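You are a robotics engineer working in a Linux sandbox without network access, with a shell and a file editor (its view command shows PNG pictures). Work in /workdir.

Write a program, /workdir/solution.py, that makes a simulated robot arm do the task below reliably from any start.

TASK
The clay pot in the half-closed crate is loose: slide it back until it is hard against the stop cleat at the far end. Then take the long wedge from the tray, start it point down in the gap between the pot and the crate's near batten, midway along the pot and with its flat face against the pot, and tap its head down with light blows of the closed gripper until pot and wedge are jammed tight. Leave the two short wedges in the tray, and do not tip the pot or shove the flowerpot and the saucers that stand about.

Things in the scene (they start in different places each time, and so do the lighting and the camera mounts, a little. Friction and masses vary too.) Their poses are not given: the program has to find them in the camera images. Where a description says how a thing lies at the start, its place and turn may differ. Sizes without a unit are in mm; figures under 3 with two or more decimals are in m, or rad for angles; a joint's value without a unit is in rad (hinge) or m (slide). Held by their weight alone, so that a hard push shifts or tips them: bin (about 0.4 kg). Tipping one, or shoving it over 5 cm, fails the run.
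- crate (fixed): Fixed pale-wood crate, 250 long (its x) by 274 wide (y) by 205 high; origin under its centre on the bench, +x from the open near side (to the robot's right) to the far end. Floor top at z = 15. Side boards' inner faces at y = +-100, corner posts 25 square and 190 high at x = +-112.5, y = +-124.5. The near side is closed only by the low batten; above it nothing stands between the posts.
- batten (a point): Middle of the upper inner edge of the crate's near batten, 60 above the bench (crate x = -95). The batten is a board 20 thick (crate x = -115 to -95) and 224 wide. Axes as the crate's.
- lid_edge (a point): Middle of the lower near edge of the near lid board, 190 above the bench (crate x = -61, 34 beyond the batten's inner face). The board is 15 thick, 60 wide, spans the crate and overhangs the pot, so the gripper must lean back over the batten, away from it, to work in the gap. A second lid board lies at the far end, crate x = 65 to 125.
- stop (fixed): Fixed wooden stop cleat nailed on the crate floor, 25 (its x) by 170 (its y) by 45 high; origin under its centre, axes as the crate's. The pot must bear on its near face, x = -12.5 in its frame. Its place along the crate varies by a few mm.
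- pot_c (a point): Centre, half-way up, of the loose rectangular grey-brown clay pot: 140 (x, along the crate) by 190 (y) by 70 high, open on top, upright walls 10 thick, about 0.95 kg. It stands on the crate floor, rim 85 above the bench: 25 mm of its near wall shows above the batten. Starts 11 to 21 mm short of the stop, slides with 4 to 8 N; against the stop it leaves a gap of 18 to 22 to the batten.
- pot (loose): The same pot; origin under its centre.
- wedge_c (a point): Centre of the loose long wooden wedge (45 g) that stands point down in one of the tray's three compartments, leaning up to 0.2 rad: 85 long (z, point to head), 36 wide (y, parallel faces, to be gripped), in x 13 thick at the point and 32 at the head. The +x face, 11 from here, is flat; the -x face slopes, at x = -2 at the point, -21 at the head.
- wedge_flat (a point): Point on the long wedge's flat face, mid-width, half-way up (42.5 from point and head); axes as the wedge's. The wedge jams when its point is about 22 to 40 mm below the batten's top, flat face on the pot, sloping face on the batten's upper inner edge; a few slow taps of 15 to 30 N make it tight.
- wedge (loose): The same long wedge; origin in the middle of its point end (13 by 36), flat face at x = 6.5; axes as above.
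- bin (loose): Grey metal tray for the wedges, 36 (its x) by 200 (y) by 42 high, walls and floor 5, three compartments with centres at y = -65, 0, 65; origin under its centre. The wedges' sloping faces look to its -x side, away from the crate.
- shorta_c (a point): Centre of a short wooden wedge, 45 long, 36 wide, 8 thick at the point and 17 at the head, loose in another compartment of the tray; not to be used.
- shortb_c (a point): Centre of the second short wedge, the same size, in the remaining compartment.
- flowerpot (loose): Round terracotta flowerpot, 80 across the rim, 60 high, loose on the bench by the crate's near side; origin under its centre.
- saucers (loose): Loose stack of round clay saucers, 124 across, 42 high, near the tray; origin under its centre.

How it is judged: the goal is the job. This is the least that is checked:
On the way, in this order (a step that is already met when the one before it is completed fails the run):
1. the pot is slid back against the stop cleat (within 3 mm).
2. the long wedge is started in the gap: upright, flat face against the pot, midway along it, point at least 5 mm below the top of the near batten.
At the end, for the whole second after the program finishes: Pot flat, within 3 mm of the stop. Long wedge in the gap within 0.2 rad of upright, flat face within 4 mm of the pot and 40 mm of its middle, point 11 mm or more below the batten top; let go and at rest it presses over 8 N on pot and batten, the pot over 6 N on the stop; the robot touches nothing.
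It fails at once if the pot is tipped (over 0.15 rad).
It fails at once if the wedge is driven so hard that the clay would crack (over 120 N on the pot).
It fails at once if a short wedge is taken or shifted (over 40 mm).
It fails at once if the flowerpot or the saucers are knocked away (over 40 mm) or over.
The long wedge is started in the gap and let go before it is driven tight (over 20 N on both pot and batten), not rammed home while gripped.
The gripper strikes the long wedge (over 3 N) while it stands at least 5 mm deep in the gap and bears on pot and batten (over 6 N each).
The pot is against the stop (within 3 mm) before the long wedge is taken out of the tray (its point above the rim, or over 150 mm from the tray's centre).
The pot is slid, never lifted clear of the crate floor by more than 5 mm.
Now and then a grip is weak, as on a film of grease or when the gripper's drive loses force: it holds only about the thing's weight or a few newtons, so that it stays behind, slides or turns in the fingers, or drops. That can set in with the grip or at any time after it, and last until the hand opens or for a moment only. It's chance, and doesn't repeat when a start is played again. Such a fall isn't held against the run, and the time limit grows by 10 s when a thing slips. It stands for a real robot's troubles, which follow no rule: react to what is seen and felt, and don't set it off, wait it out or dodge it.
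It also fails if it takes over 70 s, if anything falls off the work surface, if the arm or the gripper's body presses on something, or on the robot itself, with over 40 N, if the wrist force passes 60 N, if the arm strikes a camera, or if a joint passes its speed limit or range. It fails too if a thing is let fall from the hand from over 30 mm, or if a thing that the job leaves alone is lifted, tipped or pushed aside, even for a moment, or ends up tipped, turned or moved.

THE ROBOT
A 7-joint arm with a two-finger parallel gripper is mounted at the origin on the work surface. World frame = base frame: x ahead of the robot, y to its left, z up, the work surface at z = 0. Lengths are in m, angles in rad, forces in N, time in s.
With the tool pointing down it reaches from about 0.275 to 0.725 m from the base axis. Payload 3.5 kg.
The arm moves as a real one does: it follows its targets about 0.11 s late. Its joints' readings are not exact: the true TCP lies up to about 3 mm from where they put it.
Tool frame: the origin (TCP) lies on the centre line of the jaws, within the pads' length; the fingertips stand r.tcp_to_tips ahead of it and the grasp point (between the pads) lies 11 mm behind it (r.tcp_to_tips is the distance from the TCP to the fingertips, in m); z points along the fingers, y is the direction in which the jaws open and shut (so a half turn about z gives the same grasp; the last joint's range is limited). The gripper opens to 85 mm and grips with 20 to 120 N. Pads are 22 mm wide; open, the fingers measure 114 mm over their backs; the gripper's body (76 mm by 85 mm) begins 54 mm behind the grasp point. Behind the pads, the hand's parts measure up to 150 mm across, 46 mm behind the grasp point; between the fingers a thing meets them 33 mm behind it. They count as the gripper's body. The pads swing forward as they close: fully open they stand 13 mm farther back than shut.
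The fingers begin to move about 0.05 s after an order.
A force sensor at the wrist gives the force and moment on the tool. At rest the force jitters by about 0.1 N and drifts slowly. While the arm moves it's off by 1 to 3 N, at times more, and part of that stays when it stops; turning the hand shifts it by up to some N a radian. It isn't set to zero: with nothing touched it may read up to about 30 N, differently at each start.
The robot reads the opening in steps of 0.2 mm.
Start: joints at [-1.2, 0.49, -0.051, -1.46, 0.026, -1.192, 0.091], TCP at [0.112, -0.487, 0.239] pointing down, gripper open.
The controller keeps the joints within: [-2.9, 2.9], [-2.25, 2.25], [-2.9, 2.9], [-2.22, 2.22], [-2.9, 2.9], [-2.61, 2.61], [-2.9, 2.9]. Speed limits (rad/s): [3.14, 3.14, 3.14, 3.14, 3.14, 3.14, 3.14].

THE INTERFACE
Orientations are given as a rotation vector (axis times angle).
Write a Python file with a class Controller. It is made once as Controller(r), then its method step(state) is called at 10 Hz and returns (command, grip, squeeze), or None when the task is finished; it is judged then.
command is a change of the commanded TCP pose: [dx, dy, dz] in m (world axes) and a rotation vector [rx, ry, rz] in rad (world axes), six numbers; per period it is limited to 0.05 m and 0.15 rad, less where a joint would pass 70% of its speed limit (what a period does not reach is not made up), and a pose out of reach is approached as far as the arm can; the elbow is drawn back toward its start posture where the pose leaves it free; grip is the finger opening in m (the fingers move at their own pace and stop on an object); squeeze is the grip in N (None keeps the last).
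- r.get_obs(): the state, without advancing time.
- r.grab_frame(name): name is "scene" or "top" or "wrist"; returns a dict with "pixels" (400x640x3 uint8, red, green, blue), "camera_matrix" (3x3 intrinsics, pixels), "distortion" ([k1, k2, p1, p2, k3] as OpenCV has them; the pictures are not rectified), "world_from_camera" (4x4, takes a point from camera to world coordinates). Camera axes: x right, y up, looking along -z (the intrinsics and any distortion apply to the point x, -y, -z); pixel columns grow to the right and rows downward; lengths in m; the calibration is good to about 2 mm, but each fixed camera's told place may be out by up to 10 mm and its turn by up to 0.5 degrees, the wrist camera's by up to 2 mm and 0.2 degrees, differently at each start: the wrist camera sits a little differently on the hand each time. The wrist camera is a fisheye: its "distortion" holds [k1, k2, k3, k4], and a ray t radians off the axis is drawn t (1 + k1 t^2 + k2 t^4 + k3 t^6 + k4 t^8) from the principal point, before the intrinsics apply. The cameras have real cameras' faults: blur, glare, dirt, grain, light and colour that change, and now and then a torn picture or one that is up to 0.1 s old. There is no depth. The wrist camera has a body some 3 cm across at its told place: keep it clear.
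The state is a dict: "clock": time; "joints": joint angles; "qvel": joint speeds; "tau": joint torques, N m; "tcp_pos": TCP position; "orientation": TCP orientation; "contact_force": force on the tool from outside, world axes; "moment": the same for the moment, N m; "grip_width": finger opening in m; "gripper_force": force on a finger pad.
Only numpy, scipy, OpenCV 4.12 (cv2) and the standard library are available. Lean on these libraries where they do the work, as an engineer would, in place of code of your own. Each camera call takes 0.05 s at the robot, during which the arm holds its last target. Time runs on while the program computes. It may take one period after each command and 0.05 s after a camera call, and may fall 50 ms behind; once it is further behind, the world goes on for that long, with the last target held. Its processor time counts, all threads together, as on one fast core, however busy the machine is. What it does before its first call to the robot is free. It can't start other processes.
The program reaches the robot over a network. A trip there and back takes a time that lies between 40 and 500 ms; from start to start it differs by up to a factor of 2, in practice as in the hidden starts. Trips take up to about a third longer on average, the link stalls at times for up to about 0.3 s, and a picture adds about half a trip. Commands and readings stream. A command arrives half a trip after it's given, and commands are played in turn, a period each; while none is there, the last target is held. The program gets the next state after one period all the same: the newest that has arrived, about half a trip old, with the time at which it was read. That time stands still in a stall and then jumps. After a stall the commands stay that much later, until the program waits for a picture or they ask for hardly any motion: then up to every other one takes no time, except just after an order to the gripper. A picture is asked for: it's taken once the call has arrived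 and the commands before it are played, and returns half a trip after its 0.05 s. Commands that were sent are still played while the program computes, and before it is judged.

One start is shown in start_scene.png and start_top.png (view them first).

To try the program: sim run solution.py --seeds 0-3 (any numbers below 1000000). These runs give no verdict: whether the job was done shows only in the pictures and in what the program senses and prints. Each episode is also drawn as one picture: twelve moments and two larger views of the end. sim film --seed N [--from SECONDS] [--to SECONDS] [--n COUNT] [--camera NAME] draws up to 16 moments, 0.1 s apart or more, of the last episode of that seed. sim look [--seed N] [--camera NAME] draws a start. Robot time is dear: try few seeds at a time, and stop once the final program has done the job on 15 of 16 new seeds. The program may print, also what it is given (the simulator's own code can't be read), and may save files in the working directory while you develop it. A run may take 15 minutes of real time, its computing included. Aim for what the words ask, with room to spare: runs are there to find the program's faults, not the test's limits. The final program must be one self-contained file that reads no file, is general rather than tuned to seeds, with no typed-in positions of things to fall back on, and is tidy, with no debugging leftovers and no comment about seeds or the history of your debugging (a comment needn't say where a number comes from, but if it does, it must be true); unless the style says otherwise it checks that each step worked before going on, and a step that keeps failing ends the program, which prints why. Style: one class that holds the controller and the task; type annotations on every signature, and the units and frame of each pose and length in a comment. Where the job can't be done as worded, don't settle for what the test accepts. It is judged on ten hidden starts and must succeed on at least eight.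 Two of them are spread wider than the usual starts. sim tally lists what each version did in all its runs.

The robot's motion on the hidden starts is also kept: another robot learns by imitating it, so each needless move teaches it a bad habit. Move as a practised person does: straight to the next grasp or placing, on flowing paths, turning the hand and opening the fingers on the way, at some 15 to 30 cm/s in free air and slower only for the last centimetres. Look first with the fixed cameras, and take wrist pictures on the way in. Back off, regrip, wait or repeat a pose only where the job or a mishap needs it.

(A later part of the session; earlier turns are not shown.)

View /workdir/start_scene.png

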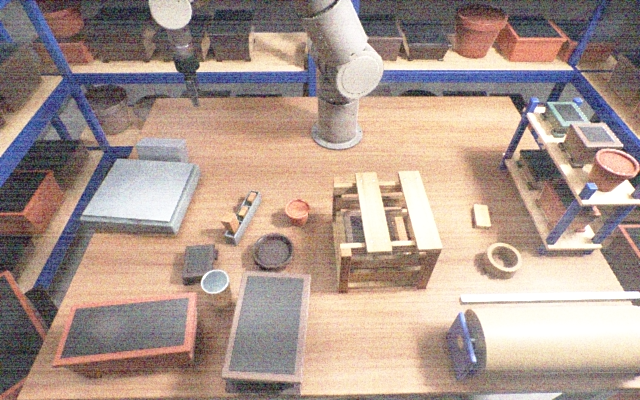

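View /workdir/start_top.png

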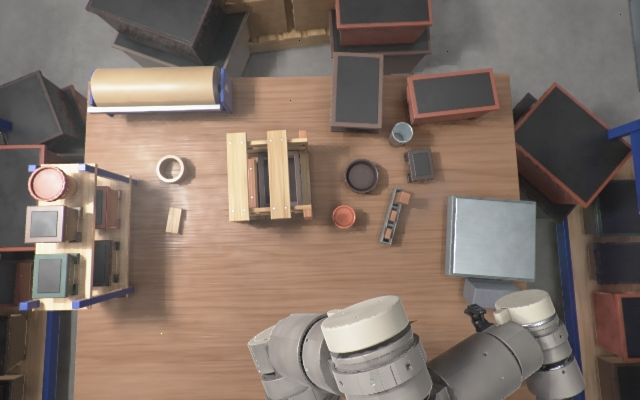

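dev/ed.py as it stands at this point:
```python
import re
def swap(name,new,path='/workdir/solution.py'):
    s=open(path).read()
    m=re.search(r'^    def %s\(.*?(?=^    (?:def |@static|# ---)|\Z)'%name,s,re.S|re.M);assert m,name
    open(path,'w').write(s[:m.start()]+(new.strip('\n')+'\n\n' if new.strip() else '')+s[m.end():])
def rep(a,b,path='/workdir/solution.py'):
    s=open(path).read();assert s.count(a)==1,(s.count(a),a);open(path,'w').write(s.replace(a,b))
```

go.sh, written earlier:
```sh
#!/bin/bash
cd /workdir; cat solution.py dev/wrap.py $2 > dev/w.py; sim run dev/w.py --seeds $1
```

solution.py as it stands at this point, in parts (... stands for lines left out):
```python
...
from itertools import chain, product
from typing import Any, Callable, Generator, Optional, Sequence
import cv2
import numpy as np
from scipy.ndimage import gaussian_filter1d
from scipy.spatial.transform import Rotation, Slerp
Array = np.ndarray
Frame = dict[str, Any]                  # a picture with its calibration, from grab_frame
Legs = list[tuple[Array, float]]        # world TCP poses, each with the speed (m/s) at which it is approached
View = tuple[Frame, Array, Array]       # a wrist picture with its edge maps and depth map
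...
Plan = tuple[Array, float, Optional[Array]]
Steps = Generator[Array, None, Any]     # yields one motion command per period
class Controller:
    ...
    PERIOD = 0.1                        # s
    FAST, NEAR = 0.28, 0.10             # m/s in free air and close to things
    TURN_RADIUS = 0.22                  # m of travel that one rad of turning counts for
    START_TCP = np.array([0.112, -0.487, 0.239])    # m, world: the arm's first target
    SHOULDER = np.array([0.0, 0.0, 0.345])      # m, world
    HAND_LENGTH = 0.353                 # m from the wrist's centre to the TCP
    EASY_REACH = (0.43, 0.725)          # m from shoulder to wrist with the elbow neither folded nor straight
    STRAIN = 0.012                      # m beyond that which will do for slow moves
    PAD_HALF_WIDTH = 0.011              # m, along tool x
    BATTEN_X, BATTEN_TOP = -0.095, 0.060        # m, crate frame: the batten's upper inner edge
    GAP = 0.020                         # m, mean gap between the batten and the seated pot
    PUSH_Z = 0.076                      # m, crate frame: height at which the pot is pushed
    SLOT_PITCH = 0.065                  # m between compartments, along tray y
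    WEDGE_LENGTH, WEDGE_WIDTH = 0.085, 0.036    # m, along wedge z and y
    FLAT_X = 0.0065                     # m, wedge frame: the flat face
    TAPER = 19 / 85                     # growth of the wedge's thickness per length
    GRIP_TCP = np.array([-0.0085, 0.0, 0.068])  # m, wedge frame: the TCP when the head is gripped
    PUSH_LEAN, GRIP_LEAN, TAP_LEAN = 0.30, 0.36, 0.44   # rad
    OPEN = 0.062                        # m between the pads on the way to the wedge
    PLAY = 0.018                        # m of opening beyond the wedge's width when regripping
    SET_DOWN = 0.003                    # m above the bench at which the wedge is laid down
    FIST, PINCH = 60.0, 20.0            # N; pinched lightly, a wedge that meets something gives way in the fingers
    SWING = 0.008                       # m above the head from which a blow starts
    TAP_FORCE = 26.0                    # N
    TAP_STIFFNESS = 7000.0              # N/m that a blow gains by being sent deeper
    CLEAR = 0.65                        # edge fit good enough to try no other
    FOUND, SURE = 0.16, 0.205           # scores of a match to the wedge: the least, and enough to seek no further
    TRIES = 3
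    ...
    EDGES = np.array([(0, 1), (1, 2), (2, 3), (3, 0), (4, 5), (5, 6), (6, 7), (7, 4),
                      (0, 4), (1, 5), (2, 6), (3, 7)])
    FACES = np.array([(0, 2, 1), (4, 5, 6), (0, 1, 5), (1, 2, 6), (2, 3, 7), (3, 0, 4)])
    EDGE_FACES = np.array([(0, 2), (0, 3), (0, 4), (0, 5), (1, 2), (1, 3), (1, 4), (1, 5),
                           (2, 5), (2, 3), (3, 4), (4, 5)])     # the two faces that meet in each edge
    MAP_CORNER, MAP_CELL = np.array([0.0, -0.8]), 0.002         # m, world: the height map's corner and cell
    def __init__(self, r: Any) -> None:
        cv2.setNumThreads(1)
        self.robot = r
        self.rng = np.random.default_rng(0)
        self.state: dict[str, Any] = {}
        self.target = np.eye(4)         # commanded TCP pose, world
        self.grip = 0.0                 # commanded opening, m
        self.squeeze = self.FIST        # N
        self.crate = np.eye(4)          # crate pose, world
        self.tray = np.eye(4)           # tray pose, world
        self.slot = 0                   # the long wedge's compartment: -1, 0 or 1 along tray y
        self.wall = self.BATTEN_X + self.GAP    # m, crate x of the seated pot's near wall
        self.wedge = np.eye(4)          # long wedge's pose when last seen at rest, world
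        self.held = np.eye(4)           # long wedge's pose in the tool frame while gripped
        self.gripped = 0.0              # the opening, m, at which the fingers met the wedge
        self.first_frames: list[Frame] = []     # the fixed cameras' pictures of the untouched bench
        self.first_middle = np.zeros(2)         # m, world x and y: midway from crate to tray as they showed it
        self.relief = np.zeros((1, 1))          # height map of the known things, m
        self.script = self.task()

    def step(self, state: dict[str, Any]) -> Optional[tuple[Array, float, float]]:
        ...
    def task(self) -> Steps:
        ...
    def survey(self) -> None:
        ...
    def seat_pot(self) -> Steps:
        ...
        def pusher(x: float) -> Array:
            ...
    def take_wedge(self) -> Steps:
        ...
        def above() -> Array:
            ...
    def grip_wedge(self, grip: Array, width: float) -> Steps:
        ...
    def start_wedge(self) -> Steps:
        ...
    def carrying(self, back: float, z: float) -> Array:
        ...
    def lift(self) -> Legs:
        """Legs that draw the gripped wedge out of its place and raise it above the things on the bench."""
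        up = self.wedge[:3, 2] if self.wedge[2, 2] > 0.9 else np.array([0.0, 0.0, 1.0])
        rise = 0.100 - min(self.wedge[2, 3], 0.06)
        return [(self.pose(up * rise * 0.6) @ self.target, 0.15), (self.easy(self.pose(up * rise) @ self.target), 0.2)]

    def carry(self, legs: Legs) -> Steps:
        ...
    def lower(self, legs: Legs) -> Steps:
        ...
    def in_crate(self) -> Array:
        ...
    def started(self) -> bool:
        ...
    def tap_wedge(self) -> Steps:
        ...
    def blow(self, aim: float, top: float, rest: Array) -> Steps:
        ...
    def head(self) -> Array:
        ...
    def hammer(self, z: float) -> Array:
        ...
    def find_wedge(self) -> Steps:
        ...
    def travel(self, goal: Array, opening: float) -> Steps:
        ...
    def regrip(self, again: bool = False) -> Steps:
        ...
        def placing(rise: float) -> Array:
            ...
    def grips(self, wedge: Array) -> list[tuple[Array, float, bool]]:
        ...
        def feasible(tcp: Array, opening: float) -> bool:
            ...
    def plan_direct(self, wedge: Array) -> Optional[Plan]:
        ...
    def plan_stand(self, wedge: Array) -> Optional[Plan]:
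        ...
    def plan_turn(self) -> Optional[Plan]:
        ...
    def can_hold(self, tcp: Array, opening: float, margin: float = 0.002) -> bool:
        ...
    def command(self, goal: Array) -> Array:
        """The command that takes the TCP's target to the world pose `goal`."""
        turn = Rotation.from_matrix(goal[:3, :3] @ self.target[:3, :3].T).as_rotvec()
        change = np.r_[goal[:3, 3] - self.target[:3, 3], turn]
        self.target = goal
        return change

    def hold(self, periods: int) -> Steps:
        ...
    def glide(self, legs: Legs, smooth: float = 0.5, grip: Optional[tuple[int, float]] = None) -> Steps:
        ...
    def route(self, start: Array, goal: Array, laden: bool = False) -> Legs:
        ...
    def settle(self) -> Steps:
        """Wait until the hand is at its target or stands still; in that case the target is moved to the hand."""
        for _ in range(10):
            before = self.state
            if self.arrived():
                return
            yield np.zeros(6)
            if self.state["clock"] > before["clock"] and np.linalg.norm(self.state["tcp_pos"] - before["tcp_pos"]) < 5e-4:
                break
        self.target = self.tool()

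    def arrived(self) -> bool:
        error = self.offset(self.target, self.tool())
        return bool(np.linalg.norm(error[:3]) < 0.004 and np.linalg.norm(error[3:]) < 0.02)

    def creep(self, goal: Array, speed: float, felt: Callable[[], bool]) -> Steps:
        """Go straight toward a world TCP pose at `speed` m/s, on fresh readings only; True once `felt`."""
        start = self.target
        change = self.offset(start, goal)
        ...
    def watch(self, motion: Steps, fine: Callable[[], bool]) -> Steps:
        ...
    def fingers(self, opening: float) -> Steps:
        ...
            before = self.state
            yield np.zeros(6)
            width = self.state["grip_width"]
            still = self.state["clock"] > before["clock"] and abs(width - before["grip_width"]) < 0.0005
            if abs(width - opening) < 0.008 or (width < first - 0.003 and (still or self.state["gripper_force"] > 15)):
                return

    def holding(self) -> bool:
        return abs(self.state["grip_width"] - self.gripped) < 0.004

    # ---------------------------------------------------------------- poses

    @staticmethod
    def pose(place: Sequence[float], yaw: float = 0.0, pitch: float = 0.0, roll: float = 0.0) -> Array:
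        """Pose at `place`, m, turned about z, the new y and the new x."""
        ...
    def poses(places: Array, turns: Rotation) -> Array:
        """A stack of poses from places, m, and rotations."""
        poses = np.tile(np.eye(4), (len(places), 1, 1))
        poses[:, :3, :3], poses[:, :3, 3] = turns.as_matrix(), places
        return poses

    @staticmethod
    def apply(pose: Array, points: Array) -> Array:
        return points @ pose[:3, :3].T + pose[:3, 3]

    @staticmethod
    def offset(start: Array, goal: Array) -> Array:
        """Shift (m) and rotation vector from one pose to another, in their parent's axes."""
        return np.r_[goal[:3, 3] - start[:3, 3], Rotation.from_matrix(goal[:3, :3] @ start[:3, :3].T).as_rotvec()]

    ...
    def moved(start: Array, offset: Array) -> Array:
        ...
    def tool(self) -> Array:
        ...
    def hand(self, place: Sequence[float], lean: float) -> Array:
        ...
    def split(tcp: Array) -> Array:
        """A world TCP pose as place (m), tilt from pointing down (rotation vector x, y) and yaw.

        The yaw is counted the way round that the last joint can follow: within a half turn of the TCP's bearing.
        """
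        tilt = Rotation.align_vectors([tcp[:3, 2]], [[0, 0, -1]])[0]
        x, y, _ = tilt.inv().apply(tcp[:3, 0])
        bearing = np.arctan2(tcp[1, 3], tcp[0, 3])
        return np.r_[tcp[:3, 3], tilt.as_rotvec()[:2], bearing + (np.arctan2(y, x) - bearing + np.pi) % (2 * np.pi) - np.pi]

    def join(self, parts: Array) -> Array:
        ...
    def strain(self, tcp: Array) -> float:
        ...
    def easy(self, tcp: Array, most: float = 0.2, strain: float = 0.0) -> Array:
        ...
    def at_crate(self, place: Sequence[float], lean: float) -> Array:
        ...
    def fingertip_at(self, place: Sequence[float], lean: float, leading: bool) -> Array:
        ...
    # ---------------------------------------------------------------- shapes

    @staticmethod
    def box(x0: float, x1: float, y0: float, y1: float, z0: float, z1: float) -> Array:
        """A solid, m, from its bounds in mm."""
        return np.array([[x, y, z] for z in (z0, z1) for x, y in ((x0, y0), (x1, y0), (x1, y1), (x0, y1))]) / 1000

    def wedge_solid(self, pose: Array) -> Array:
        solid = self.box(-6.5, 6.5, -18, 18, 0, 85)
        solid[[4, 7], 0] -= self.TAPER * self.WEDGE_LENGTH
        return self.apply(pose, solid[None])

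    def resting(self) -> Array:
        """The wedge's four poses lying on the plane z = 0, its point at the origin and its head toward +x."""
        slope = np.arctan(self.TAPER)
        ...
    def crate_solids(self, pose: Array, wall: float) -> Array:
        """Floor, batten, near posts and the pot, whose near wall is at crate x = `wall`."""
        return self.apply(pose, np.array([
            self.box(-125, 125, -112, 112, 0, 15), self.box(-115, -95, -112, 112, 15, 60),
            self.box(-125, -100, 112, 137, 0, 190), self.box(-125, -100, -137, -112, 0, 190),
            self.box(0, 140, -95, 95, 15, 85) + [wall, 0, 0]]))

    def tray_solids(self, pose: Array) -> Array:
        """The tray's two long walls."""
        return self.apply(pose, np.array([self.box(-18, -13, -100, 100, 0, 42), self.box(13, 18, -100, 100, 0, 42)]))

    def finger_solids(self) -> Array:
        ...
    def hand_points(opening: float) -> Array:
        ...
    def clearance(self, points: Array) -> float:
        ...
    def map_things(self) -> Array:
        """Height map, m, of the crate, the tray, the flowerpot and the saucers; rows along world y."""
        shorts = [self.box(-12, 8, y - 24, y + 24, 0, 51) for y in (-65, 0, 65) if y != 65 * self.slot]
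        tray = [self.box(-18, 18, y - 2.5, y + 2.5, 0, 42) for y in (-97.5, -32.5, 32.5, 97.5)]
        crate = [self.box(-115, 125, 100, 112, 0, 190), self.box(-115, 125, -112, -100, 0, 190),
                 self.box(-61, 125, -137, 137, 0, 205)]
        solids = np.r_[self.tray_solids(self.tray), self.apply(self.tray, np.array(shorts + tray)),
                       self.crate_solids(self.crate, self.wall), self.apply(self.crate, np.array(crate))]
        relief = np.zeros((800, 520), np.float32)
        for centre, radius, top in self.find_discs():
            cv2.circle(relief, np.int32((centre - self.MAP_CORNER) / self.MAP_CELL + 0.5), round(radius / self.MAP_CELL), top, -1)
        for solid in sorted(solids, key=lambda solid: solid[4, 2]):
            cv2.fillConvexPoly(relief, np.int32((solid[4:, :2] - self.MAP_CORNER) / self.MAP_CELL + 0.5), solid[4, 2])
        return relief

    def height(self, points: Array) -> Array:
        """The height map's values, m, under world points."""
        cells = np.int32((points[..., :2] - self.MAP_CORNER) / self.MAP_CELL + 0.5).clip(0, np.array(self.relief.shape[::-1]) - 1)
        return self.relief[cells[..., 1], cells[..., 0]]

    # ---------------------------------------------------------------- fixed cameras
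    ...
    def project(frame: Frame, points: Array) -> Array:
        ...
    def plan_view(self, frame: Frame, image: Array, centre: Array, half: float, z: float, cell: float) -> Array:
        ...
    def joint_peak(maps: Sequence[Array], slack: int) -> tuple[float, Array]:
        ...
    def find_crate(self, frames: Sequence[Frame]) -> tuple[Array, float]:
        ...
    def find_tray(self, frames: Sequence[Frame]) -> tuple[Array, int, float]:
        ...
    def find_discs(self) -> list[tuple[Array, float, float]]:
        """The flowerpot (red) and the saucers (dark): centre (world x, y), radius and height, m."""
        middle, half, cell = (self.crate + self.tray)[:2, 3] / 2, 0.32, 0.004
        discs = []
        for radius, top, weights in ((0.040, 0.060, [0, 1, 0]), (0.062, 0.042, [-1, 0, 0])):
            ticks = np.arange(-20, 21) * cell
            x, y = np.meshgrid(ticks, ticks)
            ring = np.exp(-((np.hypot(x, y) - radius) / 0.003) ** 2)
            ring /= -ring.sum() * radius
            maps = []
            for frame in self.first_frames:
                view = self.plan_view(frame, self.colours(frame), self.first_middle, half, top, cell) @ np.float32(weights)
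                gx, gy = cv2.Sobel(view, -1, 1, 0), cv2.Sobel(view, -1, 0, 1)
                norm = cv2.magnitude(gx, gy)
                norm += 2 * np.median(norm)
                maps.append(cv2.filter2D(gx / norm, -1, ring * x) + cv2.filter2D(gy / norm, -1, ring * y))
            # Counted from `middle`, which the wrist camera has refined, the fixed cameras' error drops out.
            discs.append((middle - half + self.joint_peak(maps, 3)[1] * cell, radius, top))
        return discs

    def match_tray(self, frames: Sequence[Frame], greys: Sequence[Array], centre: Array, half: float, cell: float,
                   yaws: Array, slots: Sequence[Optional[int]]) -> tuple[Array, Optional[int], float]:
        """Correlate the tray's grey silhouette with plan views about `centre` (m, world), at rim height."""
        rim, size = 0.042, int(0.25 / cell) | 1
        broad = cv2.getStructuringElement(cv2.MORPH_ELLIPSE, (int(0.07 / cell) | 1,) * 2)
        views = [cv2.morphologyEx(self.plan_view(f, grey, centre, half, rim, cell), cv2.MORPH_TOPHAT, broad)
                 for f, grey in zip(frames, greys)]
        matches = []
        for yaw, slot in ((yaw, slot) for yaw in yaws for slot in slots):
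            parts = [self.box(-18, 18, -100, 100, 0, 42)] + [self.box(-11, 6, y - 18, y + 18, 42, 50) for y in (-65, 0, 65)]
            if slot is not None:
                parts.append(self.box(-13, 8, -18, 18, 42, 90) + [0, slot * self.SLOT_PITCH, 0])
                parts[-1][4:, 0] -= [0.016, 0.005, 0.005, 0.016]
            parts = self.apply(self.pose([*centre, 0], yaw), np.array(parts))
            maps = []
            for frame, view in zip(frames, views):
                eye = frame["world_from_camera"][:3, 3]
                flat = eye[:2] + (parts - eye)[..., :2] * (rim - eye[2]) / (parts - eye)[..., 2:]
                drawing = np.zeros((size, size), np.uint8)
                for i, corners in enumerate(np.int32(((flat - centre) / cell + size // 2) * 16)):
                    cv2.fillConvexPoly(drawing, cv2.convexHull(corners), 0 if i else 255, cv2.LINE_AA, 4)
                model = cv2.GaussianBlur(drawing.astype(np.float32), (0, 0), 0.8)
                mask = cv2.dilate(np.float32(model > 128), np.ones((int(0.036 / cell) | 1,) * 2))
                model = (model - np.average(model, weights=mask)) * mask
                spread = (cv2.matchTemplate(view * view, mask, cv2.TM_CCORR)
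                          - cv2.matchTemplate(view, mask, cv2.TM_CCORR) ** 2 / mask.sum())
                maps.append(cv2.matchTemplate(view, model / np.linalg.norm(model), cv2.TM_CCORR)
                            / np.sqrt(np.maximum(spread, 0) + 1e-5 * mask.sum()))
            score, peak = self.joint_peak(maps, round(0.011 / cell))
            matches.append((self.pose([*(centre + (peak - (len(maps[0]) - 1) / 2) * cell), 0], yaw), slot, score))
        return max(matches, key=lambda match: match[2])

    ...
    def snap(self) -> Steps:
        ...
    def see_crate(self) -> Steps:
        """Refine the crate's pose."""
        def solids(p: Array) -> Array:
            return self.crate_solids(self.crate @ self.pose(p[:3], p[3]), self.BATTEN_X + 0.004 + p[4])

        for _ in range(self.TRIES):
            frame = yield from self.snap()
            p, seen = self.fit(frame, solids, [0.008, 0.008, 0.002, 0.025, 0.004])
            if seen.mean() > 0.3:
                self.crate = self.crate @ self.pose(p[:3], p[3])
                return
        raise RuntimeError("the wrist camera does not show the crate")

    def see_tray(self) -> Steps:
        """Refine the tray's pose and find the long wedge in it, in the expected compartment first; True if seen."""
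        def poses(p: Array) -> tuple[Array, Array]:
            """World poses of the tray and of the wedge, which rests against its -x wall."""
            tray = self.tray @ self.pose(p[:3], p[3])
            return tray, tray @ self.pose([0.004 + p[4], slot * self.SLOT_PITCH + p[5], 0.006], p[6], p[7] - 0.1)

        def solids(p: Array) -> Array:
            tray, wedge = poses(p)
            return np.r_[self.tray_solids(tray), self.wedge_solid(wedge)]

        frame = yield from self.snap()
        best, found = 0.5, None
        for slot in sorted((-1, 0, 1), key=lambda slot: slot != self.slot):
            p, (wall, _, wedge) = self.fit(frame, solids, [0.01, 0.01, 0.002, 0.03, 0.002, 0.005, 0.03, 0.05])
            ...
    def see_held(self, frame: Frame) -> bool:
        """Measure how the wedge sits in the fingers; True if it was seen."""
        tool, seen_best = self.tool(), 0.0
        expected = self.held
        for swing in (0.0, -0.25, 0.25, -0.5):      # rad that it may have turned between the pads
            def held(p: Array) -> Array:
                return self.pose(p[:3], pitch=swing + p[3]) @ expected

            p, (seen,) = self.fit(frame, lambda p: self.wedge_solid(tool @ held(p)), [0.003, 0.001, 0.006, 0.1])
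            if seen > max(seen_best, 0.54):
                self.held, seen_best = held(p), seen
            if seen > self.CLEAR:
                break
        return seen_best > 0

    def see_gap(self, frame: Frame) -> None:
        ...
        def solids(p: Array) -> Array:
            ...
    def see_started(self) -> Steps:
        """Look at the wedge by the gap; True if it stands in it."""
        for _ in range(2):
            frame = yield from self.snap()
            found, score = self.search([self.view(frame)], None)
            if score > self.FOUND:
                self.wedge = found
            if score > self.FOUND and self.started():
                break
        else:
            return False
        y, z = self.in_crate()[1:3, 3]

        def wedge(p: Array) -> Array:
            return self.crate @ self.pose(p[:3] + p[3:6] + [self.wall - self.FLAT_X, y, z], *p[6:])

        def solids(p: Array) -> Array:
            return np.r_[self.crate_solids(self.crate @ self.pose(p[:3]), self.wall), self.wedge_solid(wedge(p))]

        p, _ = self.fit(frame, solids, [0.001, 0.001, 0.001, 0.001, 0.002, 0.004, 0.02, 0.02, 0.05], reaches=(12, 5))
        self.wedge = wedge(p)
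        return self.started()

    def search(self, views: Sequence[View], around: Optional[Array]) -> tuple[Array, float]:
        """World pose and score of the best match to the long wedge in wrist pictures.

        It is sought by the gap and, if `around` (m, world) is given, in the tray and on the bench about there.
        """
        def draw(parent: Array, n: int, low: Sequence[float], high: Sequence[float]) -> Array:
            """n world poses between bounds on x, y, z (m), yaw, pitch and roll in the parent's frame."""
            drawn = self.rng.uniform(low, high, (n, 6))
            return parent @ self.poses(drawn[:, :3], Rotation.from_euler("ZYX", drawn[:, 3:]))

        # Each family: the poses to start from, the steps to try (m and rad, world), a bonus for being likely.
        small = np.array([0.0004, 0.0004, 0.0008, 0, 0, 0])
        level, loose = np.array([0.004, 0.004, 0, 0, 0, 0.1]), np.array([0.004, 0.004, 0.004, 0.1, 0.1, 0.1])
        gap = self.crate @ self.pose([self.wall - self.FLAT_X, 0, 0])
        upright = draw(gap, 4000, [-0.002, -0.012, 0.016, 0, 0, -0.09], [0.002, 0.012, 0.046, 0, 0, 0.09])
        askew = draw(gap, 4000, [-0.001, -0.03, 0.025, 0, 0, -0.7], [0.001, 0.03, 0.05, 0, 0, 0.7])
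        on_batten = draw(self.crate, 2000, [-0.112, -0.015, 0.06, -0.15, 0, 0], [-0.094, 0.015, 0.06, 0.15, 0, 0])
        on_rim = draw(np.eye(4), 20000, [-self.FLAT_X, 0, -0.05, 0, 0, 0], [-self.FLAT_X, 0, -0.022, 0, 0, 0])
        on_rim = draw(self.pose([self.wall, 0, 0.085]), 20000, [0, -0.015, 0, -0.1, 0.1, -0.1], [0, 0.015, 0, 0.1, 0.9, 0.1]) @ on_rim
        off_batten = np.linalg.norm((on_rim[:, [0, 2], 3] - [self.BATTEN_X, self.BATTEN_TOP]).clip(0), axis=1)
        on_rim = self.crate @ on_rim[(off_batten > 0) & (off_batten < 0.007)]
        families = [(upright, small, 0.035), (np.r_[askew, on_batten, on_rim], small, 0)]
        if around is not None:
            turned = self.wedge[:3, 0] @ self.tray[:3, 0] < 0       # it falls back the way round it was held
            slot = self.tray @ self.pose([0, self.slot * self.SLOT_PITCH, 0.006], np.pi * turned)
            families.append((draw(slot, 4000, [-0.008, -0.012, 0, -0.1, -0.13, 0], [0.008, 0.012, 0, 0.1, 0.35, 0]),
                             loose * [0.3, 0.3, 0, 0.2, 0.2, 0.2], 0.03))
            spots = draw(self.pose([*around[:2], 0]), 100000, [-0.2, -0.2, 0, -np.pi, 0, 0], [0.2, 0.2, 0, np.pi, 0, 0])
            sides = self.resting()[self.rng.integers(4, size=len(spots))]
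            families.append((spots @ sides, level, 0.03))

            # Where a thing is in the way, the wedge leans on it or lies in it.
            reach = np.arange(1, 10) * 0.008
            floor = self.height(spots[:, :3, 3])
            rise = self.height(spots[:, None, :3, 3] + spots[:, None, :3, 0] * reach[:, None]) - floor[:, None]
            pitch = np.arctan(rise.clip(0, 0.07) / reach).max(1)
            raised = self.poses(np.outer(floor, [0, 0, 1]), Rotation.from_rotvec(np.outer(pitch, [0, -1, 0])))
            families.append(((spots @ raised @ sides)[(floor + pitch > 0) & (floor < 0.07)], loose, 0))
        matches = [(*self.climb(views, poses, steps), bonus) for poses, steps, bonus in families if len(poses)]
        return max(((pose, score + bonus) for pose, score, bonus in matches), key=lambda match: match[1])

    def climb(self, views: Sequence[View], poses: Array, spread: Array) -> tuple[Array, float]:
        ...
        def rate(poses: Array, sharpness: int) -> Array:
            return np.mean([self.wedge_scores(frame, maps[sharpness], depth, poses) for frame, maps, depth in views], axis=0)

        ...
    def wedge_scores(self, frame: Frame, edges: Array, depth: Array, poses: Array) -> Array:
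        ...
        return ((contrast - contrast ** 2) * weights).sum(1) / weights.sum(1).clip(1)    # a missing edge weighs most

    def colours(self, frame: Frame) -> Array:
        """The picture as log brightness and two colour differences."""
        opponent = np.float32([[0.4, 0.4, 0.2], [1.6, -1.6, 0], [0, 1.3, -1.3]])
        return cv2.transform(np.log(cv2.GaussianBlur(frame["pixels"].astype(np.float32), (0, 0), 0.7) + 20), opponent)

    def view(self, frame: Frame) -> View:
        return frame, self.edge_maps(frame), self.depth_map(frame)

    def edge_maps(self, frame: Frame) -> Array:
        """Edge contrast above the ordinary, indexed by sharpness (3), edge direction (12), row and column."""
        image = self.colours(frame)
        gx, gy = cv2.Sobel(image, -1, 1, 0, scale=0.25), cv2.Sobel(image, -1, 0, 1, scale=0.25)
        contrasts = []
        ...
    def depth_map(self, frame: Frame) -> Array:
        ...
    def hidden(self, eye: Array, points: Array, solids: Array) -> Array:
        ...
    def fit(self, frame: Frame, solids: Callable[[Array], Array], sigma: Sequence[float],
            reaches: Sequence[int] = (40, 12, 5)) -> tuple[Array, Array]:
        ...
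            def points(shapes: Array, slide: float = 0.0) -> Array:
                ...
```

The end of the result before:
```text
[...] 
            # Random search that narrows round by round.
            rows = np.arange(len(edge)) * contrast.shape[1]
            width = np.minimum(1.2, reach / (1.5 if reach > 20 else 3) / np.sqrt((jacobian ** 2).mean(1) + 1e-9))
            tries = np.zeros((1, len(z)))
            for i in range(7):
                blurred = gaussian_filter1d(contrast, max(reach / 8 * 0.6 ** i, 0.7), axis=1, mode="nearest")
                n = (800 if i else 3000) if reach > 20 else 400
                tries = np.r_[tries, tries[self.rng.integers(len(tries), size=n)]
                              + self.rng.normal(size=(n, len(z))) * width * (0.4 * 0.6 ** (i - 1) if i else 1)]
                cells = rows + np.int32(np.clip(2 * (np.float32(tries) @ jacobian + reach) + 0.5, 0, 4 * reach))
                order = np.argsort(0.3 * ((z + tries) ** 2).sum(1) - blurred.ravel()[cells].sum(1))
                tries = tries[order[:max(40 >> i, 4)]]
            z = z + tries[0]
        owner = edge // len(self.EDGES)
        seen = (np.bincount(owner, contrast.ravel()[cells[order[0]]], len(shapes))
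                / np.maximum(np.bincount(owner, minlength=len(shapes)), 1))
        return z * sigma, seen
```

```bash
cd /workdir/dev; cat > p11.py <<'E'
from ed import *
rep('''            if self.state["clock"] > before["clock"] and np.linalg.norm(self.state["tcp_pos"] - before["tcp_pos"]) < 5e-4:
''','''            shift = np.linalg.norm(self.state["tcp_pos"] - before["tcp_pos"])       # m
            if self.state["clock"] > before["clock"] and shift < 0.0005:
''')
rep('''        return np.r_[tcp[:3, 3], tilt.as_rotvec()[:2], bearing + (np.arctan2(y, x) - bearing + np.pi) % (2 * np.pi) - np.pi]
''','''        yaw = bearing + (np.arctan2(y, x) - bearing + np.pi) % (2 * np.pi) - np.pi
        return np.r_[tcp[:3, 3], tilt.as_rotvec()[:2], yaw]
''')
rep("np.int32((centre - self.MAP_CORNER) / self.MAP_CELL + 0.5)","self.cells(centre)")
rep("np.int32((solid[4:, :2] - self.MAP_CORNER) / self.MAP_CELL + 0.5)","self.cells(solid[4:])")
rep("np.int32((points[..., :2] - self.MAP_CORNER) / self.MAP_CELL + 0.5).clip","self.cells(points).clip")
rep('''    def height(self''','''    def cells(self, points: Array) -> Array:
        """The height map's column and row under world points, m."""
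        return np.int32((points[..., :2] - self.MAP_CORNER) / self.MAP_CELL + 0.5)

    def height(self''')
rep('''                view = self.plan_view(frame, self.colours(frame), self.first_middle, half, top, cell) @ np.float32(weights)
''','''                image = self.colours(frame) @ np.float32(weights)
                view = self.plan_view(frame, image, self.first_middle, half, top, cell)
''')
rep('''            parts = [self.box(-18, 18, -100, 100, 0, 42)] + [self.box(-11, 6, y - 18, y + 18, 42, 50) for y in (-65, 0, 65)]
''','''            parts = [self.box(-18, 18, -100, 100, 0, 42)]       # the tray, then the wedges above its rim
            parts += [self.box(-11, 6, y - 18, y + 18, 42, 50) for y in (-65, 0, 65)]
''')
rep('''        on_rim = draw(np.eye(4), 20000, [-self.FLAT_X, 0, -0.05, 0, 0, 0], [-self.FLAT_X, 0, -0.022, 0, 0, 0])
        on_rim = draw(self.pose([self.wall, 0, 0.085]), 20000, [0, -0.015, 0, -0.1, 0.1, -0.1], [0, 0.015, 0, 0.1, 0.9, 0.1]) @ on_rim
''','''        rim = self.pose([self.wall, 0, 0.085])      # crate frame: the wedge may lean on it from the batten
        on_rim = (draw(rim, 20000, [0, -0.015, 0, -0.1, 0.1, -0.1], [0, 0.015, 0, 0.1, 0.9, 0.1])
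                  @ draw(np.eye(4), 20000, [-self.FLAT_X, 0, -0.05, 0, 0, 0], [-self.FLAT_X, 0, -0.022, 0, 0, 0]))
''')
rep('''            return np.mean([self.wedge_scores(frame, maps[sharpness], depth, poses) for frame, maps, depth in views], axis=0)
''','''            """The world poses' mean scores over the views."""
            return np.mean([self.wedge_scores(f, maps[sharpness], depth, poses) for f, maps, depth in views], axis=0)
''')
rep('''        turn = Rotation.from_matrix(goal[:3, :3] @ self.target[:3, :3].T).as_rotvec()
        change = np.r_[goal[:3, 3] - self.target[:3, 3], turn]
        self.target = goal
''','''        change, self.target = self.offset(self.target, goal), goal
''')
rep('''    def arrived(self) -> bool:
''','''    def arrived(self) -> bool:
        """Whether the TCP is within 4 mm and 0.02 rad of its target."""
''')
rep('''    def holding(self) -> bool:
''','''    def holding(self) -> bool:
        """Whether the fingers are still as far apart as when they met the wedge."""
''')
rep('''    def apply(pose: Array, points: Array) -> Array:
''','''    def apply(pose: Array, points: Array) -> Array:
        """Points, m, given in the pose's frame, in the frame of its parent."""
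''')
rep('''    def wedge_solid(self, pose: Array) -> Array:
''','''    def wedge_solid(self, pose: Array) -> Array:
        """The long wedge at a pose, as a stack of one solid in the frame of the pose's parent."""
''')
rep('''"""Floor, batten, near posts and the pot, whose near wall is at crate x = `wall`."""''','''"""Floor, batten, near posts and pot, world, for a crate's world pose and the pot's near wall (crate x, m)."""''')
rep('''"""The tray's two long walls."""''','''"""The two long walls, world, of the tray at a world pose."""''')
rep('''    def view(self, frame: Frame) -> View:
''','''    def view(self, frame: Frame) -> View:
        """A wrist picture, just taken, made ready for `search`."""
''')
rep('''        middle, half, cell = (self.crate + self.tray)[:2, 3] / 2, 0.32, 0.004
''','''        middle, half, cell = (self.crate + self.tray)[:2, 3] / 2, 0.32, 0.004       # m, world
''')
rep('''        rim, size = 0.042, int(0.25 / cell) | 1
''','''        rim, size = 0.042, int(0.25 / cell) | 1     # m above the bench; cells across the silhouette's drawing
''')
rep('''        def solids(p: Array) -> Array:
            return self.crate_solids(self.crate @ self.pose(p[:3], p[3]),''','''        def solids(p: Array) -> Array:
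            """p: the crate's shift (m) and yaw in its own frame, the pot's shift along crate x (m)."""
            return self.crate_solids(self.crate @ self.pose(p[:3], p[3]),''')
rep('''"""World poses of the tray and of the wedge, which rests against its -x wall."""''','''"""World poses of the tray and of the wedge, which rests against its -x wall.

            p, in the tray frame: the tray's shift (m) and yaw; the wedge's x and y (m), yaw and pitch.
            """''')
rep('''            def held(p: Array) -> Array:
''','''            def held(p: Array) -> Array:
                """The wedge's pose in the tool frame; p: its shift (m) and its turn about tool y."""
''')
rep('''        def solids(p: Array) -> Array:
            return np.r_[self.crate_solids(self.crate @ self.pose(p[:3]), self.wall + p[3]), wedge]''','''        def solids(p: Array) -> Array:
            """p, in m in the crate frame: the crate's shift, the pot's shift along x."""
            return np.r_[self.crate_solids(self.crate @ self.pose(p[:3]), self.wall + p[3]), wedge]''')
rep('''        def wedge(p: Array) -> Array:
''','''        def wedge(p: Array) -> Array:
            """World pose; p, in the crate frame: the crate's shift, the wedge's shift (m), yaw, pitch and roll."""
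''')
rep('''        y, z = self.in_crate()[1:3, 3]
''','''        y, z = self.in_crate()[1:3, 3]      # m, crate frame
''')
rep('''        rise = 0.100 - min(self.wedge[2, 3], 0.06)
''','''        rise = 0.100 - min(self.wedge[2, 3], 0.06)      # m along `up` (world)
''')
rep('''            reach = np.arange(1, 10) * 0.008
''','''            reach = np.arange(1, 10) * 0.008        # m from the point, along the bench
''')
rep("# long wedge's pose when last seen at rest, world","# long wedge's pose as last known, world")
E
python3 p11.py; awk 'length>120{print FNR": "$0}' ../solution.py; (echo; echo "STAGE={(586,137):27,(509,55):29,(482,224):17}"; cat stage.py) > st2.py;  ./go.sh 17-20 | grep -vE "see_crate|drawn"; ./go.sh 8-8 dev/st2.py| grep -vE "see_gap|see_crate|drawn"; ./go.sh 10-11 dev/st2.py| grep -vE "see_gap|see_crate|drawn"
```

```text
seed 17: ran (22.41 s, 0.62 s of it while the program computed)
  peaks (forces smoothed over 0.04 s; joint_speed as a share of its limit): {'wrist_N': 25.66, 'joint_speed': 0.41}
  printed:
    tag 442_99 crate yaw -0.20 tray [ 0.55 -0.3 ] 0.10 0
    5.7 gap 24.16
    8.3 see_tray [-4.58 -1.8   0.02 -0.33 -0.59 -0.22  4.83 21.64] [0.78 0.57 0.7 ]
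    12.5 see_held [ -0.06  -2.77  -2.64 -36.37] [0.81]
    12.5 see_gap [-0.57 -0.72 -0.26 -2.54] [0.36 0.55 0.53 0.45 0.5  0.62]
    15.6 search 0.21 [-79.56   3.58  22.88] [0.   0.02 1.  ]
    15.6 see_started [  0.77  -0.85  -0.93  -0.61   0.51   1.56  12.59 -24.66  12.77] [0.37 0.51 0.38 0.39 0.52 0.57]
    17.3 tap 5.17 104.51 104.29 1.0
    18.2 tap 24.84 102.97 101.49 1.0
    19.0 tap 23.84 102.88 101.32 1.0
    19.8 tap 25.08 102.76 101.01 1.0
    20.8 search 0.22 [-79.75   2.47  21.42] [0.   0.01 1.  ]
    20.8 see_started [ 0.41 -0.38 -0.05 -0.83  0.91 -0.16 14.9  -3.59  9.4 ] [0.42 0.58 0.53 0.47 0.52 0.58]
    Done: the pot is against the stop and the wedge is tight.
seed 18: ran (23.37 s, 0.57 s of it while the program computed)
  peaks (forces smoothed over 0.04 s; joint_speed as a share of its limit): {'wrist_N': 26.29, 'joint_speed': 0.38}
  printed:
    tag 558_222 crate yaw -0.30 tray [ 0.56 -0.13] 0.16 -1
    6.2 gap 23.64
    8.6 see_tray [-3.53  8.08  1.   36.55  0.56  3.2  -6.62  5.94] [0.66 0.63 0.68]
    12.6 see_held [  0.14  -0.36  -2.45 -25.99] [0.77]
    12.6 see_gap [-0.06 -0.14  0.06 -1.46] [0.3  0.51 0.3  0.48 0.62 0.68]
    15.8 search 0.23 [-81.01   2.16  22.11] [0.   0.04 1.  ]
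    15.8 see_started [ 0.01 -0.32  0.46 -1.   -1.08 -0.92 10.48 -8.53 18.36] [0.31 0.48 0.28 0.46 0.64 0.69]
    17.5 tap 0.78 102.39 102.57 1.0
    18.4 tap 7.77 100.25 99.77 1.0
    19.2 tap 22.17 99.02 97.16 1.0
    20.0 tap 22.66 98.85 96.61 1.0
    20.8 tap 24.92 98.65 96.14 1.0
    21.8 search 0.24 [-80.77   1.5   20.53] [0.   0.03 1.  ]
    21.8 see_started [ 0.57 -0.36  0.08 -0.63 -0.62 -1.73  1.52 -1.52 14.64] [0.26 0.5  0.36 0.51 0.61 0.74]
    Done: the pot is against the stop and the wedge is tight.
seed 19: ran (23.86 s, 0.64 s of it while the program computed)
  peaks (forces smoothed over 0.04 s; joint_speed as a share of its limit): {'wrist_N': 24.02, 'joint_speed': 0.21}
  printed:
    tag 626_267 crate yaw -0.05 tray [ 0.56 -0.28] -0.50 0
    6.4 gap 20.23
    9.4 see_tray [ -5.27  -2.3   -0.26 -20.39  -0.09  -1.07   1.31  -2.63] [0.74 0.52 0.7 ]
    14.1 see_held [ -1.58  -0.76  -0.91 -10.18] [0.83]
    14.1 see_gap [-0.26  0.04  0.61 -2.26] [0.37 0.53 0.52 0.46 0.51 0.66]
    17.1 search 0.23 [-82.41  -0.56  33.93] [0.   0.01 1.  ]
    17.1 see_started [ 0.11  0.05  0.12 -0.17 -0.73  1.26 13.17 -1.08  1.92] [0.36 0.51 0.53 0.4  0.58 0.63]
    18.7 tap 5.73 116.89 116.3 1.0
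    19.6 tap 17.59 115.74 113.5 1.0
    20.4 tap 19.25 115.31 112.3 1.0
    21.3 tap 23.14 114.97 111.34 1.0
    22.3 search 0.22 [-83.09  -0.01  33.16] [0.   0.02 1.  ]
    22.3 see_started [ 0.12 -0.07  0.25  0.14 -0.51 -1.67 -3.4  -0.22 10.69] [0.42 0.54 0.52 0.44 0.56 0.61]
    Done: the pot is against the stop and the wedge is tight.
seed 20: ran (23.9 s, 0.56 s of it while the program computed)
  peaks (forces smoothed over 0.04 s; joint_speed as a share of its limit): {'wrist_N': 26.53, 'joint_speed': 0.22}
  printed:
    tag 475_252 crate yaw 0.00 tray [ 0.45 -0.35] -0.80 -1
    6.1 gap 21.65
    9.6 see_tray [ 3.51  5.13  0.16  9.68 -1.06  1.24  6.54  7.89] [0.73 0.5  0.69]
    14.5 see_held [ -0.6   -0.58  -2.07 -37.44] [0.81]
    14.5 see_gap [-0.43  0.25 -0.47 -1.64] [0.41 0.56 0.49 0.5  0.61 0.68]
    17.3 search 0.21 [-83.74  -0.17  31.88] [ 0. -0.  1.]
    17.3 see_started [ 0.24 -0.14  0.38 -0.63  0.74 -1.85  8.62 -6.82 -1.88] [0.36 0.53 0.47 0.43 0.56 0.58]
    18.8 tap 5.37 111.68 111.36 1.0
    19.7 tap 21.65 110.22 108.56 1.0
    20.5 tap 23.08 109.99 107.94 1.0
    21.3 tap 27.14 109.77 107.52 1.0
    22.4 search 0.22 [-81.21   3.26  28.53] [0.   0.04 1.  ]
    22.4 see_started [ 0.77 -0.4   0.33  0.57 -0.83 -0.74  8.52  2.82 12.95] [0.41 0.6  0.52 0.53 0.6  0.59]
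    Done: the pot is against the stop and the wedge is tight.
4 run
seed 8: ran (22.12 s, 0.59 s of it while the program computed)
  peaks (forces smoothed over 0.04 s; joint_speed as a share of its limit): {'wrist_N': 26.23, 'joint_speed': 0.23}
  printed:
    tag 586_137 crate yaw -0.25 tray [ 0.55 -0.25] -0.26 0
    6.0 gap 21.94
    8.4 see_tray [  3.68   8.98   0.19 -11.3   -0.08  -1.9   -1.33  11.77] [0.76 0.57 0.71]
    12.6 see_held [ -0.65  -0.87   0.76 -34.85] [0.78]
    14.9 search 0.21 [-79.92   0.25  25.93] [ 0. -0.  1.]
    14.9 see_started [ 0.33 -0.06  0.1  -0.22  0.32  0.67 10.7  -7.98 -5.1 ] [0.4  0.51 0.48 0.43 0.44 0.55]
    16.9 tap 3.79 107.77 107.64 1.0
    17.9 tap 17.69 106.38 104.84 1.0
    18.7 tap 21.09 105.88 103.65 1.0
    19.5 tap 26.06 105.57 102.95 1.0
    20.5 search 0.23 [-81.45   1.91  25.88] [0.   0.04 1.  ]
    20.5 see_started [ 0.44 -0.26  0.06 -0.27 -1.61 -1.41 -5.25 -2.95 -2.15] [0.41 0.54 0.55 0.46 0.42 0.61]
    Done: the pot is against the stop and the wedge is tight.
1 run
seed 10: ran (22.04 s, 3.38 s of it while the program computed)
  peaks (forces smoothed over 0.04 s; joint_speed as a share of its limit): {'wrist_N': 23.67, 'joint_speed': 0.35}
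  printed:
    tag 482_224 crate yaw -0.10 tray [ 0.52 -0.38] -0.26 0
    5.9 gap 19.71
    9.3 see_tray [-2.51 -3.29 -1.44 17.2  -0.77 -0.3   0.47  1.66] [0.76 0.51 0.71]
    15.5 search 0.19 [-359.3  -168.86   18.13] [ 0. -1.  0.]
    19.3 search 0.26 [-380.31  -56.52    6.47] [0.98 0.   0.22]
    Stopped: the wedge has slipped and lies where the hand cannot take it.
seed 11: ran (27.21 s, 2.39 s of it while the program computed)
  peaks (forces smoothed over 0.04 s; joint_speed as a share of its limit): {'wrist_N': 24.74, 'joint_speed': 0.44}
  printed:
    tag 509_55 crate yaw -0.30 tray [ 0.47 -0.17] -0.30 0
    5.3 gap 19.11
    7.1 see_tray [ 9.53 -5.4  -0.19 12.21  1.19 -1.88 -6.05  2.63] [0.73 0.55 0.75]
    12.0 search 0.27 [-224.94  -24.99    5.2 ] [0.08 0.   1.  ]
    12.0 direct [ 0.35  0.   -0.94]
    14.8 SETTLE [0. 0. 0. 0. 0. 0.]
    18.4 see_held [ -1.26  -1.01  -2.09 -59.4 ] [0.74]
    21.3 search 0.21 [-80.59   0.38  33.17] [ 0.   -0.01  1.  ]
    21.3 see_started [  0.31  -0.23   0.04  -0.13  -0.26  -0.08  11.65  13.21 -12.98] [0.34 0.54 0.5  0.43 0.46 0.52]
    22.9 tap 16.89 115.4 114.22 1.0
    23.8 tap 25.13 114.86 112.92 1.0
    24.6 tap 24.41 114.83 112.79 1.0
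    25.7 search 0.2 [-82.85   1.22  33.64] [0.   0.01 1.  ]
    25.7 see_started [ 0.15 -0.48  0.37 -0.07 -0.34 -1.28 -2.01  8.49 -0.33] [0.39 0.54 0.52 0.52 0.46 0.49]
    Done: the pot is against the stop and the wedge is tight.
2 run
```

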